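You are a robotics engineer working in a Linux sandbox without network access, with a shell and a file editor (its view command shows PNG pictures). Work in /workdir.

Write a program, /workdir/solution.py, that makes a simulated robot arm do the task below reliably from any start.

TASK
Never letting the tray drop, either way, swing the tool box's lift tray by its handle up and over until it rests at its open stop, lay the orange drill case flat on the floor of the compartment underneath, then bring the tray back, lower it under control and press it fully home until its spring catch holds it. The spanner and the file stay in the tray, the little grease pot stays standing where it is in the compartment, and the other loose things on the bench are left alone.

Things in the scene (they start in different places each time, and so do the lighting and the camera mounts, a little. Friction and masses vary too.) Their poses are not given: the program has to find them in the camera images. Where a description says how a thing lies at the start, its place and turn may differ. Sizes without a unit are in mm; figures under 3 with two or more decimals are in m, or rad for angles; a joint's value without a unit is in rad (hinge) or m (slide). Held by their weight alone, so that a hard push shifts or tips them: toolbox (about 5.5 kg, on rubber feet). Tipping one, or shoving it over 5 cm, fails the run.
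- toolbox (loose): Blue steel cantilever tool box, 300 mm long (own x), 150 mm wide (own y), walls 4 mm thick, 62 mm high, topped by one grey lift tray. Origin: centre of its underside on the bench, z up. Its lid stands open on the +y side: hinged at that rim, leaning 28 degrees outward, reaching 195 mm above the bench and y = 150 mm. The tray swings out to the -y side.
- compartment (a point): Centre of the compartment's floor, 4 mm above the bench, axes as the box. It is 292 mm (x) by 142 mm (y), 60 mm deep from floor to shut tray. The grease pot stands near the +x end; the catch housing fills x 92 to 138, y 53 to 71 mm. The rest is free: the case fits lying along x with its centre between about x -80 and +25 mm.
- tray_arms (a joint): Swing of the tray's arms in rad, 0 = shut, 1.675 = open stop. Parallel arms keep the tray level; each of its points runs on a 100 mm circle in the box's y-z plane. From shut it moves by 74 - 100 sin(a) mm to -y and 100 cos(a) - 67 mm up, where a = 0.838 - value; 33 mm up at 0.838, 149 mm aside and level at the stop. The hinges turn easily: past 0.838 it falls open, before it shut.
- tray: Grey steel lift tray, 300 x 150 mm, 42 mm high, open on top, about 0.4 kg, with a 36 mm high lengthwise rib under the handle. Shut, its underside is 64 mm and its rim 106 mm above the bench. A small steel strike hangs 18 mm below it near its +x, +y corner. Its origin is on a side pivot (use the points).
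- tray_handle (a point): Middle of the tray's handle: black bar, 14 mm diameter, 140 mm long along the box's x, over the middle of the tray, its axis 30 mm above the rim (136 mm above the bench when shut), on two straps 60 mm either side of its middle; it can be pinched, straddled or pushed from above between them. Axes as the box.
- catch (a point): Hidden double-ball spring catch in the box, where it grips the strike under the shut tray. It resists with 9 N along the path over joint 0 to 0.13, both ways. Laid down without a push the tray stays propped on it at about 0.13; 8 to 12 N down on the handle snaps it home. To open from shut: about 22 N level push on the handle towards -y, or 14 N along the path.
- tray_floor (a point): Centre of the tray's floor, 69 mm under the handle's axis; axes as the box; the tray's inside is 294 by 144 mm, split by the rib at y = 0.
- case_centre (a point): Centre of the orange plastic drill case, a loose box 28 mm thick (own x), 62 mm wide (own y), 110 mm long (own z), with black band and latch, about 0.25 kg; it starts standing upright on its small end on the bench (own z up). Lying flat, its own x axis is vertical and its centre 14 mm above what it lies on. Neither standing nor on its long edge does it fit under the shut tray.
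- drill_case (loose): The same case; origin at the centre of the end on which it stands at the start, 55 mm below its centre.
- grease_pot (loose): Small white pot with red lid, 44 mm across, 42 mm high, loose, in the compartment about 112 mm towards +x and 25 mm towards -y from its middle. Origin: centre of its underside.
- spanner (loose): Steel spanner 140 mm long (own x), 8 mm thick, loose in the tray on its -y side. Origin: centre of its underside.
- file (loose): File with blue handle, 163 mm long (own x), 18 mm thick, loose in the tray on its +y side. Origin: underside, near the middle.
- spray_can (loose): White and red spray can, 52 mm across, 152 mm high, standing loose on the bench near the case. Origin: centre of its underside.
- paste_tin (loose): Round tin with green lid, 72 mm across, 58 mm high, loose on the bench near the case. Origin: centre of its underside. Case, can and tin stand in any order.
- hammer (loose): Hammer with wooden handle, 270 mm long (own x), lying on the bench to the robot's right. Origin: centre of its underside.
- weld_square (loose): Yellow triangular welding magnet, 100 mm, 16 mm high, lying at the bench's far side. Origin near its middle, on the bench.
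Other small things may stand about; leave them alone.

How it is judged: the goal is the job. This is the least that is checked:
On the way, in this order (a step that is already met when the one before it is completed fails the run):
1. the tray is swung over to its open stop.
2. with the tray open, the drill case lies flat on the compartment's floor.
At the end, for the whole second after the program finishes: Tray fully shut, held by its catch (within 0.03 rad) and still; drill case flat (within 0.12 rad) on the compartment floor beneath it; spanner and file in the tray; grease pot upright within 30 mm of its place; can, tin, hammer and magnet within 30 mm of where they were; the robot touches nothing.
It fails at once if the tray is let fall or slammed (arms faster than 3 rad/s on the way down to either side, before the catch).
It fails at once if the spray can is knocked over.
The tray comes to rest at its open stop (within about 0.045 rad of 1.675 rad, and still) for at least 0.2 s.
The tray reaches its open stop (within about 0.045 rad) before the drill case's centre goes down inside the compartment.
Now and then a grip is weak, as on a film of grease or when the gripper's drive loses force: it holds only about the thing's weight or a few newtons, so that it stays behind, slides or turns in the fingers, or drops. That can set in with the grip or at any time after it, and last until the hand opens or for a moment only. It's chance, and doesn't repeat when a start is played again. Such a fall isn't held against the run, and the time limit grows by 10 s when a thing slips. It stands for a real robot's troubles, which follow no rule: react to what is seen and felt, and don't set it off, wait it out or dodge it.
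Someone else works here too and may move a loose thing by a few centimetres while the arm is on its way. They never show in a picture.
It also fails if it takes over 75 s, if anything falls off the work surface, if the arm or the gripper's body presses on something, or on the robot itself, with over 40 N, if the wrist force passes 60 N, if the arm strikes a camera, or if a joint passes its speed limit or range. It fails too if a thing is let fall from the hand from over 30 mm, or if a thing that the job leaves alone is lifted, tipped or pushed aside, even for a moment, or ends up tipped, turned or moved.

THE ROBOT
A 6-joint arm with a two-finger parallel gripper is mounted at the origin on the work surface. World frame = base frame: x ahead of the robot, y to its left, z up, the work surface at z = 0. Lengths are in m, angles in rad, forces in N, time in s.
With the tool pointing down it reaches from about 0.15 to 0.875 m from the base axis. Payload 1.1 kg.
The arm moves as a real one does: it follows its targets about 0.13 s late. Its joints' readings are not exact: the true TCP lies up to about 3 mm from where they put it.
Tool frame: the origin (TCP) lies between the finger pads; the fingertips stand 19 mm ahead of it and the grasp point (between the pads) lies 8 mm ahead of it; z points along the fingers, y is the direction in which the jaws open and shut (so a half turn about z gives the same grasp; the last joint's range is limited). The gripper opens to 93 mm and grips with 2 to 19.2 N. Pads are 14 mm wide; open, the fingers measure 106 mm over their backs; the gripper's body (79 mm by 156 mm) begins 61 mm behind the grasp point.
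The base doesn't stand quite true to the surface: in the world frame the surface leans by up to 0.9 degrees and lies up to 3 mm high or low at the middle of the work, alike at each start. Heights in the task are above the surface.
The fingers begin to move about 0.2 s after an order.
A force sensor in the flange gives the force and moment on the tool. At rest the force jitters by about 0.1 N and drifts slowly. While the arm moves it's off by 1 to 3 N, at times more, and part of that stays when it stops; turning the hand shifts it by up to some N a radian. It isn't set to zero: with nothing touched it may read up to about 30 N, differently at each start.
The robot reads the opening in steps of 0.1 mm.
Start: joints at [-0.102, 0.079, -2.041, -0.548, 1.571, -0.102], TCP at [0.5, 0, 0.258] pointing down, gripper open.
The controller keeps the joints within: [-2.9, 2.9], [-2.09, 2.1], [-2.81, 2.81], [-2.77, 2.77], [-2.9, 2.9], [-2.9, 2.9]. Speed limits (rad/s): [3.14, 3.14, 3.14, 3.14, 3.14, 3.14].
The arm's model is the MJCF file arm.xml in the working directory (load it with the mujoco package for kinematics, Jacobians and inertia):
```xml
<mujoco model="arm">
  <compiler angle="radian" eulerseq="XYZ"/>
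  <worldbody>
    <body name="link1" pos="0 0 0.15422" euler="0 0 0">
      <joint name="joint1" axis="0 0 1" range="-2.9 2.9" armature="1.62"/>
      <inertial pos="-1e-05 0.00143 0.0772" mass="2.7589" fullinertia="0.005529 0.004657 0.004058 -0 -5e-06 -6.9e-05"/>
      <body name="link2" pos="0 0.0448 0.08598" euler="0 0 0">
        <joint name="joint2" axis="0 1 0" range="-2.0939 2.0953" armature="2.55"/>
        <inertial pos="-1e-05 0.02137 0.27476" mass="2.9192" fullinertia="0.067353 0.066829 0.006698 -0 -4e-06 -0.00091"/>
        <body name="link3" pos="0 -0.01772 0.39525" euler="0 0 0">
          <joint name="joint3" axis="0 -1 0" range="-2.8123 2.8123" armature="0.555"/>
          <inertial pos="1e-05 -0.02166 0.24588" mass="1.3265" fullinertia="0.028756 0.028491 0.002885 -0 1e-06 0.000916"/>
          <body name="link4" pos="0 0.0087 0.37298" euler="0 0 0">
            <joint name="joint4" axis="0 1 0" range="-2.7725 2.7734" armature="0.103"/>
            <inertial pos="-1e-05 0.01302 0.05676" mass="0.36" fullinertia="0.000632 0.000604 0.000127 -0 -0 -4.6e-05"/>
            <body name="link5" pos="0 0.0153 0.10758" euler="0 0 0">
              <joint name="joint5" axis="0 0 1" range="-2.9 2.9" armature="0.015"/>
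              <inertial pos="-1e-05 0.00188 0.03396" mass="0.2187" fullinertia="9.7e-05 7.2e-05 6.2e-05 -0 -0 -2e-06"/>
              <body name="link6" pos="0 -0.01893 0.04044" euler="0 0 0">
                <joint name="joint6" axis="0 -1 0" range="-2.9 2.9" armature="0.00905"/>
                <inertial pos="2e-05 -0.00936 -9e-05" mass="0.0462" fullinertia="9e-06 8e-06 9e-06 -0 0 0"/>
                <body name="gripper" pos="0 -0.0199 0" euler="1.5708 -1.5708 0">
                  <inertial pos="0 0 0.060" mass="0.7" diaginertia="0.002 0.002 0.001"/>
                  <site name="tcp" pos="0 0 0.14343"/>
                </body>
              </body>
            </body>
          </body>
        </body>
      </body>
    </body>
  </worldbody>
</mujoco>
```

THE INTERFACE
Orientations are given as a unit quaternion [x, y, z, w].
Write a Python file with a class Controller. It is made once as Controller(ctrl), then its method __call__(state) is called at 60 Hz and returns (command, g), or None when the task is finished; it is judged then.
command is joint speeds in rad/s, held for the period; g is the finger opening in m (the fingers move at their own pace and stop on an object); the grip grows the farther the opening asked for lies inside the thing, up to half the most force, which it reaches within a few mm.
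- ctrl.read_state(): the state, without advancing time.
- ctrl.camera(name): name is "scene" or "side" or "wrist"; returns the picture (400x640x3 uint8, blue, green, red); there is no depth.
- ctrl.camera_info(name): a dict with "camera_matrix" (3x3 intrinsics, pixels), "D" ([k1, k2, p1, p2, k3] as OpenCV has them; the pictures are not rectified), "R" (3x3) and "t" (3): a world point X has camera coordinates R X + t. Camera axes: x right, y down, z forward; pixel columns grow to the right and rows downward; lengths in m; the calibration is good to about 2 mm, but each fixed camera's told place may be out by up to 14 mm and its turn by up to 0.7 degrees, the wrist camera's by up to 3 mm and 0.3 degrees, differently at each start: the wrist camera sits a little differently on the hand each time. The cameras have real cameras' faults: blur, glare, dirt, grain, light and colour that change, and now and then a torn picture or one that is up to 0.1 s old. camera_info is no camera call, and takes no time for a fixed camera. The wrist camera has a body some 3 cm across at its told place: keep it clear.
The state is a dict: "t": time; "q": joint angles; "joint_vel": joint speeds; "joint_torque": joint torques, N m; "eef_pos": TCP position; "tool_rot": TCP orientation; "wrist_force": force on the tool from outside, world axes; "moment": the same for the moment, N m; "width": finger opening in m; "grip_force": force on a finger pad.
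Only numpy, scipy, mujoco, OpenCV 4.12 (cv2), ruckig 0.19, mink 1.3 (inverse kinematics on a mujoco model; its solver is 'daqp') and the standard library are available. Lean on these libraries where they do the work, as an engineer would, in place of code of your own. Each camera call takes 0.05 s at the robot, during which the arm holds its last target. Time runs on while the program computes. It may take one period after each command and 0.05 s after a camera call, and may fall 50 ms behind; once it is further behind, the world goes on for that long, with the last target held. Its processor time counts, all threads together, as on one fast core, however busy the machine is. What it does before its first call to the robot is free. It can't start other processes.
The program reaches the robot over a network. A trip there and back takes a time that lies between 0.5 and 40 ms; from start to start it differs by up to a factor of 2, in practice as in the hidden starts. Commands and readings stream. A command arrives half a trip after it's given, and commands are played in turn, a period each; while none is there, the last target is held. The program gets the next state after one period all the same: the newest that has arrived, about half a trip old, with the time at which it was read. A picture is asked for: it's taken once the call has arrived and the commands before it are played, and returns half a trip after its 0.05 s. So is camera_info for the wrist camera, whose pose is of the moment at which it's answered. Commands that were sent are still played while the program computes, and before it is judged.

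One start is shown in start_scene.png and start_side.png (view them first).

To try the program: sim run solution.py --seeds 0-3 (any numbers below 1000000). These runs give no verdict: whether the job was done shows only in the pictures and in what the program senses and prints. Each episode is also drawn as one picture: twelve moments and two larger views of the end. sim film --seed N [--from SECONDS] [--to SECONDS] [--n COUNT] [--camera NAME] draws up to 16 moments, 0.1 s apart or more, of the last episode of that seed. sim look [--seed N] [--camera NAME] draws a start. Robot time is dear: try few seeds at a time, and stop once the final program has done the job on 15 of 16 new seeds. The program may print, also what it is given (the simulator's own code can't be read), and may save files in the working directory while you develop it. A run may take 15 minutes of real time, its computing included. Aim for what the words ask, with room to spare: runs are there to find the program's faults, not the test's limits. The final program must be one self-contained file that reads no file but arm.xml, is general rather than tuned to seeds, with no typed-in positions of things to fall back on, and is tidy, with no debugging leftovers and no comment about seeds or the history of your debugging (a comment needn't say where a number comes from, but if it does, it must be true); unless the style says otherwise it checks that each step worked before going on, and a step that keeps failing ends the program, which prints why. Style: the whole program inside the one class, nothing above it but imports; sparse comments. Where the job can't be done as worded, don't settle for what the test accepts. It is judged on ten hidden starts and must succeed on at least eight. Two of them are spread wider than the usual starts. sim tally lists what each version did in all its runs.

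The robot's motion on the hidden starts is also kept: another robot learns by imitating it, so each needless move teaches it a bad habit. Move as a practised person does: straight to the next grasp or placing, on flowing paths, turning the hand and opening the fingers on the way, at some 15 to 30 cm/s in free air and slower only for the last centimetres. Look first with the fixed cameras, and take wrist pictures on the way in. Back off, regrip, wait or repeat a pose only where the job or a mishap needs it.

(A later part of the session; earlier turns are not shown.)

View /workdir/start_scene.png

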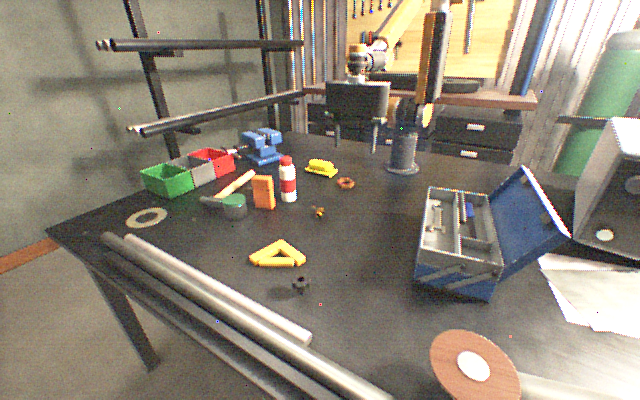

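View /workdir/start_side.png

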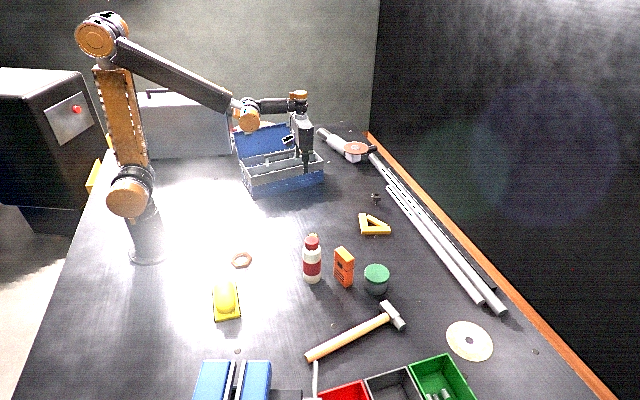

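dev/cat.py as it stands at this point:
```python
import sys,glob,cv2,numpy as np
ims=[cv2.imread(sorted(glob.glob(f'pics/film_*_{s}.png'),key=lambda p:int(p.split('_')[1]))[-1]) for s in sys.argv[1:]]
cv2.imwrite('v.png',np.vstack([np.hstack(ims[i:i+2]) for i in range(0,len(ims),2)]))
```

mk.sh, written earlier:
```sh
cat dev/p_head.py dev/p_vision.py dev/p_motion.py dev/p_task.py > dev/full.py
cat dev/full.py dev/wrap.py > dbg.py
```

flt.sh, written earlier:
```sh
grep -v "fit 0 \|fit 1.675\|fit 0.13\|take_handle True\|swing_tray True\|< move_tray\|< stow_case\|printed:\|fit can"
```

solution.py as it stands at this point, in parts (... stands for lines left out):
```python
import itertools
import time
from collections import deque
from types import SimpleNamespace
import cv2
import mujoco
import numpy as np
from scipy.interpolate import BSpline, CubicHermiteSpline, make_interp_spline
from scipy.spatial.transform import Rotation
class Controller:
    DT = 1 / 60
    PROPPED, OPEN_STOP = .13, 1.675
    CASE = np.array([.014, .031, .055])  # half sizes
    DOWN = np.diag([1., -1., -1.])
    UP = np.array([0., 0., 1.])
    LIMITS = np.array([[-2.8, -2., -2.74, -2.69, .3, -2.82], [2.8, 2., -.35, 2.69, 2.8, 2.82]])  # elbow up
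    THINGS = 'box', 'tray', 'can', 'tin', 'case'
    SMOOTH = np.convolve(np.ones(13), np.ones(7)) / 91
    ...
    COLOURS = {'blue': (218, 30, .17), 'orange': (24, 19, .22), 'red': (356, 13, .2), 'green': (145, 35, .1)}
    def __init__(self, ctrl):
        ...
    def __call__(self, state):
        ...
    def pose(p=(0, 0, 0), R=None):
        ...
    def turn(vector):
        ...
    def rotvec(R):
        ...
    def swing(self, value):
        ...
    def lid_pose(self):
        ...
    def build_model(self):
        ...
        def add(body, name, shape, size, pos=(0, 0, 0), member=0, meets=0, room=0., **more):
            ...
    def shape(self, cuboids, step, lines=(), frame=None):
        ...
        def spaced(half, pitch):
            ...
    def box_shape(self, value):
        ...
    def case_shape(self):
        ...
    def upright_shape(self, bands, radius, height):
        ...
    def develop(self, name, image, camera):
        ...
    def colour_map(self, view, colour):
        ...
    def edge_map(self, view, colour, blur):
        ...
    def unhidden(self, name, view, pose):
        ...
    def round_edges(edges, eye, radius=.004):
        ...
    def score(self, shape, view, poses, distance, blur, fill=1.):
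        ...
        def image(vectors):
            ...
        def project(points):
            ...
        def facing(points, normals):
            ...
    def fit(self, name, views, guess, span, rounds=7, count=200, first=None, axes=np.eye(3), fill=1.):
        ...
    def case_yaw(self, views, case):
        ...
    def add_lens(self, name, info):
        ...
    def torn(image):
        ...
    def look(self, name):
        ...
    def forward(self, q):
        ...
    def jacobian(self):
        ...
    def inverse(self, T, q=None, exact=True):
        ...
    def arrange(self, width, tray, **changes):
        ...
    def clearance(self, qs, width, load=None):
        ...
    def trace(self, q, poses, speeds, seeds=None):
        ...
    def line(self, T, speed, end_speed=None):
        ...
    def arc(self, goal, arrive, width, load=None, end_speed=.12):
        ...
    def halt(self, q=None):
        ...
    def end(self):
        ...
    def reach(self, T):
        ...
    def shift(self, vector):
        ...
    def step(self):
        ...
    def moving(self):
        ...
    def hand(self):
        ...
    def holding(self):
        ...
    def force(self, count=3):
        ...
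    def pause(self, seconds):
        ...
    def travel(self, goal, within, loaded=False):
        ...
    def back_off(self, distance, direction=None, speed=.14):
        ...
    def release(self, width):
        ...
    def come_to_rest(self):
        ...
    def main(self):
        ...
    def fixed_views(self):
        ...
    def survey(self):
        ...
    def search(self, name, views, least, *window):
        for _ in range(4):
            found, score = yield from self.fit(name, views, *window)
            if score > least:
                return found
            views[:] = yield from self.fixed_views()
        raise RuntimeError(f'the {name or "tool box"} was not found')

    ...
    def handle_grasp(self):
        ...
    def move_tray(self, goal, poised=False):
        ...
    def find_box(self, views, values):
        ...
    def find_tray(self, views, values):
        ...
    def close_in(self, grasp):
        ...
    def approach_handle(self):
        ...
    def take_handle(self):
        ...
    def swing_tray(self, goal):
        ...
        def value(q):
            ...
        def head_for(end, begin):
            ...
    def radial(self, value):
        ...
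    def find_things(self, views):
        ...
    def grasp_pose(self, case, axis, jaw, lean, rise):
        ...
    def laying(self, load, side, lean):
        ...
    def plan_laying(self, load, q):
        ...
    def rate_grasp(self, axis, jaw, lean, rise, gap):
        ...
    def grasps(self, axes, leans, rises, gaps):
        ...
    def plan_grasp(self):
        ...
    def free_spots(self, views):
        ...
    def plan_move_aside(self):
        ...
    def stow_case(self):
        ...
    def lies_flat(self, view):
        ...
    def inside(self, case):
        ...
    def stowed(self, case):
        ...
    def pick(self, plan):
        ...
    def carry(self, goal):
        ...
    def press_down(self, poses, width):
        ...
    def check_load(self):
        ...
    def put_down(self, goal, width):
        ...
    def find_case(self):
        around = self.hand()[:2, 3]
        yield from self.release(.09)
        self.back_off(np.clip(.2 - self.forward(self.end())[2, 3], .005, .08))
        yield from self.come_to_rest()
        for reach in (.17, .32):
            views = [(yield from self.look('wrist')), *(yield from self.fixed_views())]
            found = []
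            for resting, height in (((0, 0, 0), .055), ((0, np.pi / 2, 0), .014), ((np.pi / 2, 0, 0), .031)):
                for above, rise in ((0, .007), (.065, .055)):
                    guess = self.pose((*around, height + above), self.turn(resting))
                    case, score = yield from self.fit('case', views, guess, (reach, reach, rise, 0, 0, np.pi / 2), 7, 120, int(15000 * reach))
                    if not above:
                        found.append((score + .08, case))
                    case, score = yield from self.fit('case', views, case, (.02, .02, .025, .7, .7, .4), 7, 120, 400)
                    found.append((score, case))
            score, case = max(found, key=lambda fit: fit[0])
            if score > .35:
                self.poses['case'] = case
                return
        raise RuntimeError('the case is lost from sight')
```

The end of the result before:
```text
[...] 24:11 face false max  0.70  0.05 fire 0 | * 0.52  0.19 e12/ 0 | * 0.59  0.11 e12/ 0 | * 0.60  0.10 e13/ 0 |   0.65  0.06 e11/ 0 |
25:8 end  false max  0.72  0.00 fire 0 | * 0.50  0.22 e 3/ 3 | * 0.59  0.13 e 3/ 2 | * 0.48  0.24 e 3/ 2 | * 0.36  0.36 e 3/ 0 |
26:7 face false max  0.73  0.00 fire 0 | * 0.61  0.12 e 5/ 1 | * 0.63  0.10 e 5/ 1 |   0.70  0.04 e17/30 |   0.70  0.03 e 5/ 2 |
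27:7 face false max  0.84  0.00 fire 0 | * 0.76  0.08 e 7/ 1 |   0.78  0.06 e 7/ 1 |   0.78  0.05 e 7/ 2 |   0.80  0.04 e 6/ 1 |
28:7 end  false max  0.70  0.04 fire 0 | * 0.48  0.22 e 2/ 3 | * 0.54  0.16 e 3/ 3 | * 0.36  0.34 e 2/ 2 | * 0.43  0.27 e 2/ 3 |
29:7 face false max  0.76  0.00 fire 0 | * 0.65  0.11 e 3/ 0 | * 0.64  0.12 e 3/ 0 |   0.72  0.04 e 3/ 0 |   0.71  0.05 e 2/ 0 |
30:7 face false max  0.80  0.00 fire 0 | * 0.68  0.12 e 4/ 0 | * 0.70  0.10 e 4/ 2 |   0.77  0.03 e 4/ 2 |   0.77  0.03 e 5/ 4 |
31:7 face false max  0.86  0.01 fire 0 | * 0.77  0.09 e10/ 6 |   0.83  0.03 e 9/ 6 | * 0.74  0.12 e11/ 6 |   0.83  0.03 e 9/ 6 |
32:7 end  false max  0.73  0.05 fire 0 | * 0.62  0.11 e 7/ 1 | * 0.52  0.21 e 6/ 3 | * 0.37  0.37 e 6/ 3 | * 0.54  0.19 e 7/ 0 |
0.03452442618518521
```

```bash
cd /workdir && cat dev/fault_case.py; cat > dev/fault_lay.py <<'E'

_lay = Controller.plan_laying
def lay(s, load, q):
    if load is s.load and not hasattr(s, 'refused'):
        s.refused = True
        return None
    return _lay(s, load, q)
Controller.plan_laying = lay
E
cat > dev/fault_slide.py <<'E'

def FAULT(s, st, g):
    if s.load is None: return g
    s.t_held = getattr(s, 't_held', st['t'])
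    k = st['t'] - s.t_held
    if .9 < k < 1.9 and not hasattr(s, 'eased'):
        s.ease = getattr(s, 'ease', s.held_width - .002) + (.00008 if st['grip_force'] > 2.2 else .00003)
        s.f0 = getattr(s, 'f0', st['wrist_force'][2])
        print(f"ease {k:.2f} g={s.ease:.4f} w={st['width']:.4f} f={st['grip_force']:.2f} fz={st['wrist_force'][2]-s.f0:.1f}") if int(k*60)%4==0 else 0
        if st['grip_force'] < 2.6: s.eased = True
        return s.ease
    return g
E
cat dbg.py dev/fault_lay.py > dbg_f.py; sim run dbg_f.py --seeds 111 > out.txt; sh dev/flt.sh < out.txt
cat dbg.py dev/fault_slide.py > dbg_f.py; sim run dbg_f.py --seeds 108 > out.txt; sh dev/flt.sh < out.txt; python dev/cat.py 111 108
```

View /workdir/v.png

```text

def FAULT(s, st, g):
    if not hasattr(s, 'delay'):
        s.delay = DELAYS[int(abs(st['wrist_force'][0]) * 0 + int(s.f.name[-7:-4])) % len(DELAYS)]; s.t0 = None; s.done = False
        print('fault delay', s.delay)
    if s.t0 is None and st['grip_force'] > 5 and .055 < st['width'] < .07: s.t0 = st['t']
    if s.t0 is not None and not s.done and st['t'] > s.t0 + s.delay:
        if st['t'] > s.t0 + s.delay + .55: s.done = True
        return .066
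    return g
DELAYS = [0., .7, 1.5, 2.4]
seed 111: ran (27.79 s)
  peaks (forces smoothed over 0.04 s; joint_speed as a share of its limit): {'wrist_N': 18.89, 'joint_speed': 0.59}
    LOG 33
    6.06 fit case ['scene4', 'side5'] p=[ 668 -218   55] rv=[  0.   0. -39.] d=[ 7 -5  0] s=0.52
    6.19 plan 1 [ 0.383  -0.3214 -0.866 ] (0, 0.013) 0.0159 1.5002 0
    7.76 fit case ['wrist6'] p=[ 664 -232   51] rv=[  0.    0.  -37.2] d=[ -3 -14  -4] s=0.36
    9.04 < pick held
    10.50 fit case ['wrist9'] p=[ 768 -290  142] rv=[-0.1 -0.5 -2.6] d=[-4  0  3] s=0.77
    10.55 fit case ['wrist9'] p=[ 776 -292  146] rv=[-0.3 -8.7 -2.6] d=[ 4 -1  7] s=0.77
    12.10 < put_down True
    12.18 plan 1 [ 0.5    0.    -0.866] (0, 0.013) 0.0159 1.5476 0
    13.07 fit case ['wrist10'] p=[ 786 -300   60] rv=[0.  0.  0.7] d=[-1 -1  5] s=0.41
    14.20 < pick held
    17.44 fit case ['wrist11'] p=[484 199 143] rv=[ 29.   31.7 -80.1] d=[-1  0 -2] s=0.64
    17.49 fit case ['wrist11'] p=[484 198 141] rv=[ 28.   30.5 -80.4] d=[-1  0 -3] s=0.64
    19.56 < put_down True
    21.43 fit case ['wrist12'] p=[483 179  11] rv=[-64.8 -72.1 -64.8] d=[-1 -4 -4] s=0.46
    21.44 fit case ['wrist12'] p=[484 180  11] rv=[-64.8 -71.9 -65. ] d=[0 1 0] s=0.47
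    21.44 < lies_flat True
seed 111 drawn, picture: /workdir/pics/film_60_111.png
1 run
seed 108: ran (32.22 s)
  peaks (forces smoothed over 0.04 s; joint_speed as a share of its limit): {'wrist_N': 20.0, 'joint_speed': 0.61}; upsets: ['drill_case was moved 27 mm at 6.6 s']
    LOG 34
    5.79 fit case ['scene4', 'side5'] p=[ 466 -365   55] rv=[ 0.  0. 35.] d=[-30 -43   0] s=0.46
    5.94 plan 1 [ 0.6634  0.383  -0.6428] (0, 0.013) 0.0238 1.1667 0
    8.32 fit case ['wrist6'] p=[ 458 -382   56] rv=[ 0.   0.  32.6] d=[ -8 -17   1] s=0.50
    9.56 < pick held
    ease 0.93 g=0.0603 w=0.0620 f=9.57 fz=1.8
    ease 1.00 g=0.0606 w=0.0620 f=9.57 fz=2.2
    ease 1.07 g=0.0609 w=0.0620 f=9.57 fz=4.4
    ease 1.13 g=0.0612 w=0.0620 f=9.57 fz=3.8
    ease 1.20 g=0.0616 w=0.0620 f=9.57 fz=2.7
    ease 1.27 g=0.0619 w=0.0620 f=9.57 fz=3.6
    ease 1.33 g=0.0622 w=0.0620 f=9.57 fz=4.1
    ease 1.40 g=0.0625 w=0.0620 f=9.57 fz=2.3
    ease 1.47 g=0.0628 w=0.0620 f=9.57 fz=0.9
    ease 1.53 g=0.0632 w=0.0620 f=5.18 fz=1.9
    11.44 < put_down False
    13.26 fit case ['wrist7', 'scene8', 'side9'] p=[ 475 -315    7] rv=[-31.3 123.1  38.8] d=[ -5 -20   0] s=0.35
    13.79 fit case ['wrist7', 'scene8', 'side9'] p=[ 474 -315   29] rv=[ 92.2  43.1 -20.4] d=[ 10 -20   5] s=0.31
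    14.69 fit case ['wrist10', 'scene11', 'side12'] p=[ 466 -340   23] rv=[-50.5 -28.5  47.7] d=[ -5  14 -25] s=0.36
    15.29 fit case ['wrist10', 'scene11', 'side12'] p=[ 467 -351   19] rv=[ 50.4  79.4 -50.4] d=[ -32 -225    5] s=0.63
    15.36 fit case ['wrist10', 'scene11', 'side12'] p=[ 467 -351   19] rv=[ 49.1  80.2 -51.3] d=[0 0 0] s=0.61
    15.72 fit case ['wrist10', 'scene11', 'side12'] p=[ 466 -352   24] rv=[ 51.6  78.9 -51.6] d=[ -33 -227  -55] s=0.54
    15.79 fit case ['wrist10', 'scene11', 'side12'] p=[ 466 -351   20] rv=[ 49.5  79.1 -51.4] d=[ 0  2 -4] s=0.61
    16.14 fit case ['wrist10', 'scene11', 'side12'] p=[ 475 -361   24] rv=[88.2 20.9 20.9] d=[ -24 -236   -7] s=0.35
    16.23 fit case ['wrist10', 'scene11', 'side12'] p=[ 475 -341   25] rv=[ 80.9  45.1 -10. ] d=[ 0 20  1] s=0.48
    16.59 fit case ['wrist10', 'scene11', 'side12'] p=[ 475 -335   20] rv=[100.5  60.4  -1.2] d=[ 17  12 -21] s=0.52
    16.59 < find_case 
    16.64 plan 1 [ 0.1455 -0.3096 -0.9397] (0, 0.013) 0.0058 1.1287 0
    18.44 fit case ['wrist13'] p=[ 473 -343   13] rv=[ 49.8  79.7 -49.8] d=[ 6  7 -6] s=0.60
    19.68 < pick held
    22.39 fit case ['wrist14'] p=[541  56 116] rv=[ 83.3  75.9 -65.7] d=[-1  1 -2] s=0.77
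    22.43 fit case ['wrist14'] p=[541  57 115] rv=[ 82.6  75.2 -66.3] d=[ 0  2 -2] s=0.77
    23.93 < put_down True
    25.93 fit case ['wrist15'] p=[541  60  13] rv=[-73.4 -66.5 -73.4] d=[ 0  0 -3] s=0.45
    25.94 fit case ['wrist15'] p=[541  60  13] rv=[-73.4 -66.5 -73.4] d=[0 0 0] s=0.45
    25.94 < lies_flat True
seed 108 drawn, picture: /workdir/pics/film_61_108.png
1 run
```

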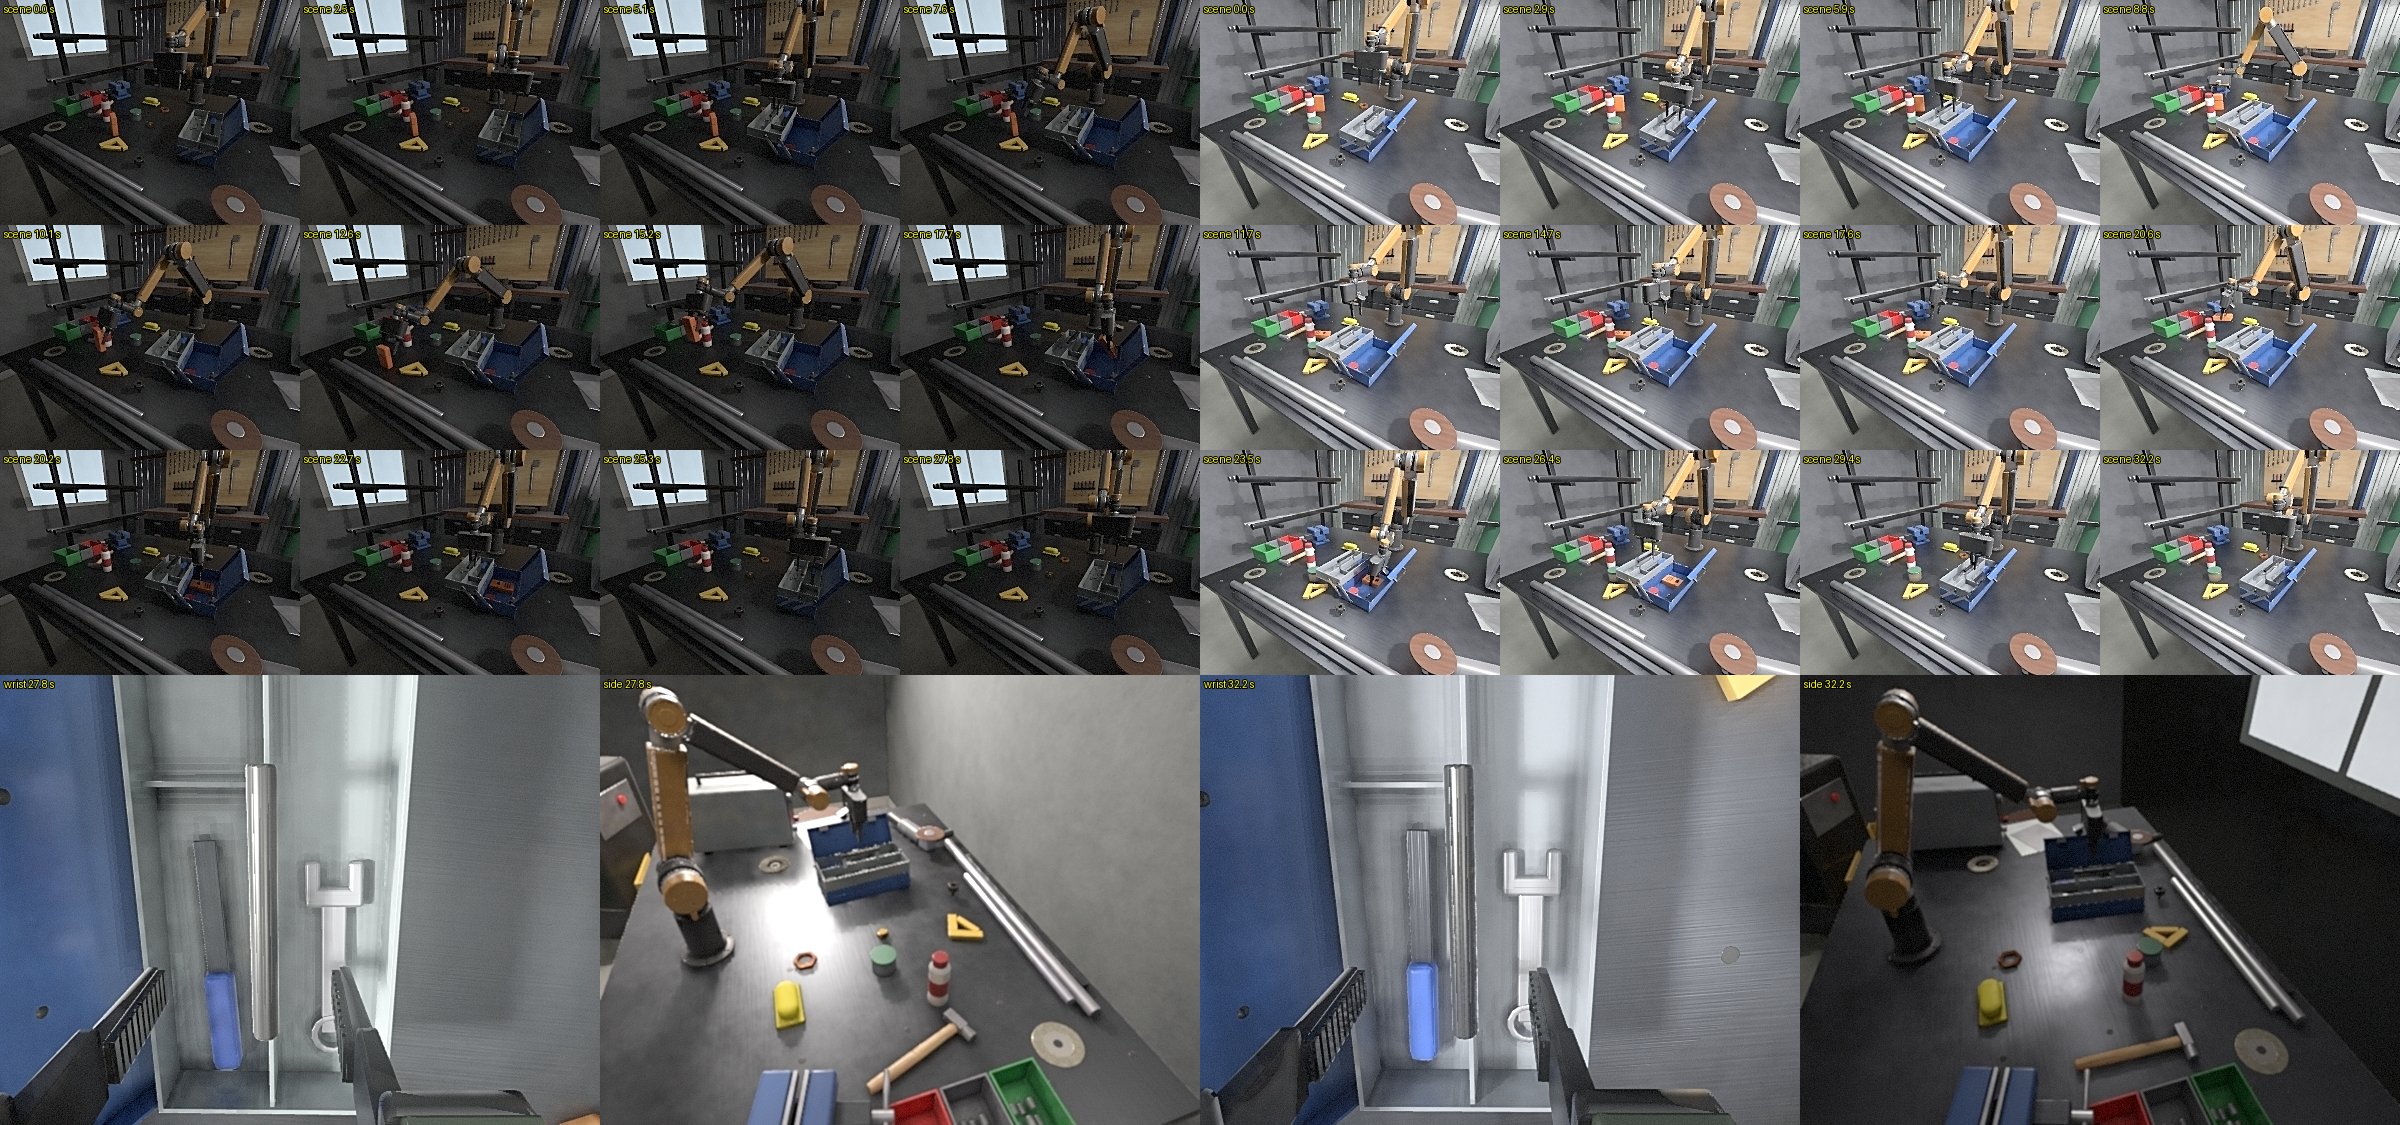

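```bash
cd /workdir && python - <<'E'
p='dev/p_task.py'; s=open(p).read()
assert s.count("for reach in (.17, .32):")==1 and s.count("if score > .35:")==1
s=s.replace("for reach in (.17, .32):","for reach, least in ((.17, .5), (.32, .35)):").replace("if score > .35:","if score > least:")
open(p,'w').write(s)
E
sh dev/mk.sh; cp dev/full.py solution.py; python -m pyflakes solution.py 2>&1 | head; grep -n "fill\b" solution.py; sim run solution.py --seeds 112-115 | grep -v drawn; python dev/cat.py 112 113; cp v.png v1.png; python dev/cat.py 114 115
```

View /workdir/v1.png

View /workdir/v.png

```text
299:    def score(self, shape, view, poses, distance, blur, fill=1.):
330:        return fill * filled / .025 + (aligned * weight).sum(1) / scale
seed 112: ran (23.01 s)
  peaks (forces smoothed over 0.04 s; joint_speed as a share of its limit): {'wrist_N': 21.81, 'joint_speed': 0.61}
seed 113: ran (22.77 s)
  peaks (forces smoothed over 0.04 s; joint_speed as a share of its limit): {'wrist_N': 17.82, 'joint_speed': 0.61}
seed 114: ran (35.08 s)
  peaks (forces smoothed over 0.04 s; joint_speed as a share of its limit): {'wrist_N': 29.52, 'joint_speed': 0.23}
  printed:
    Stopped: the case could not be laid in the compartment
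seed 115: ran (23.25 s)
  peaks (forces smoothed over 0.04 s; joint_speed as a share of its limit): {'wrist_N': 19.72, 'joint_speed': 0.61}
4 run
```

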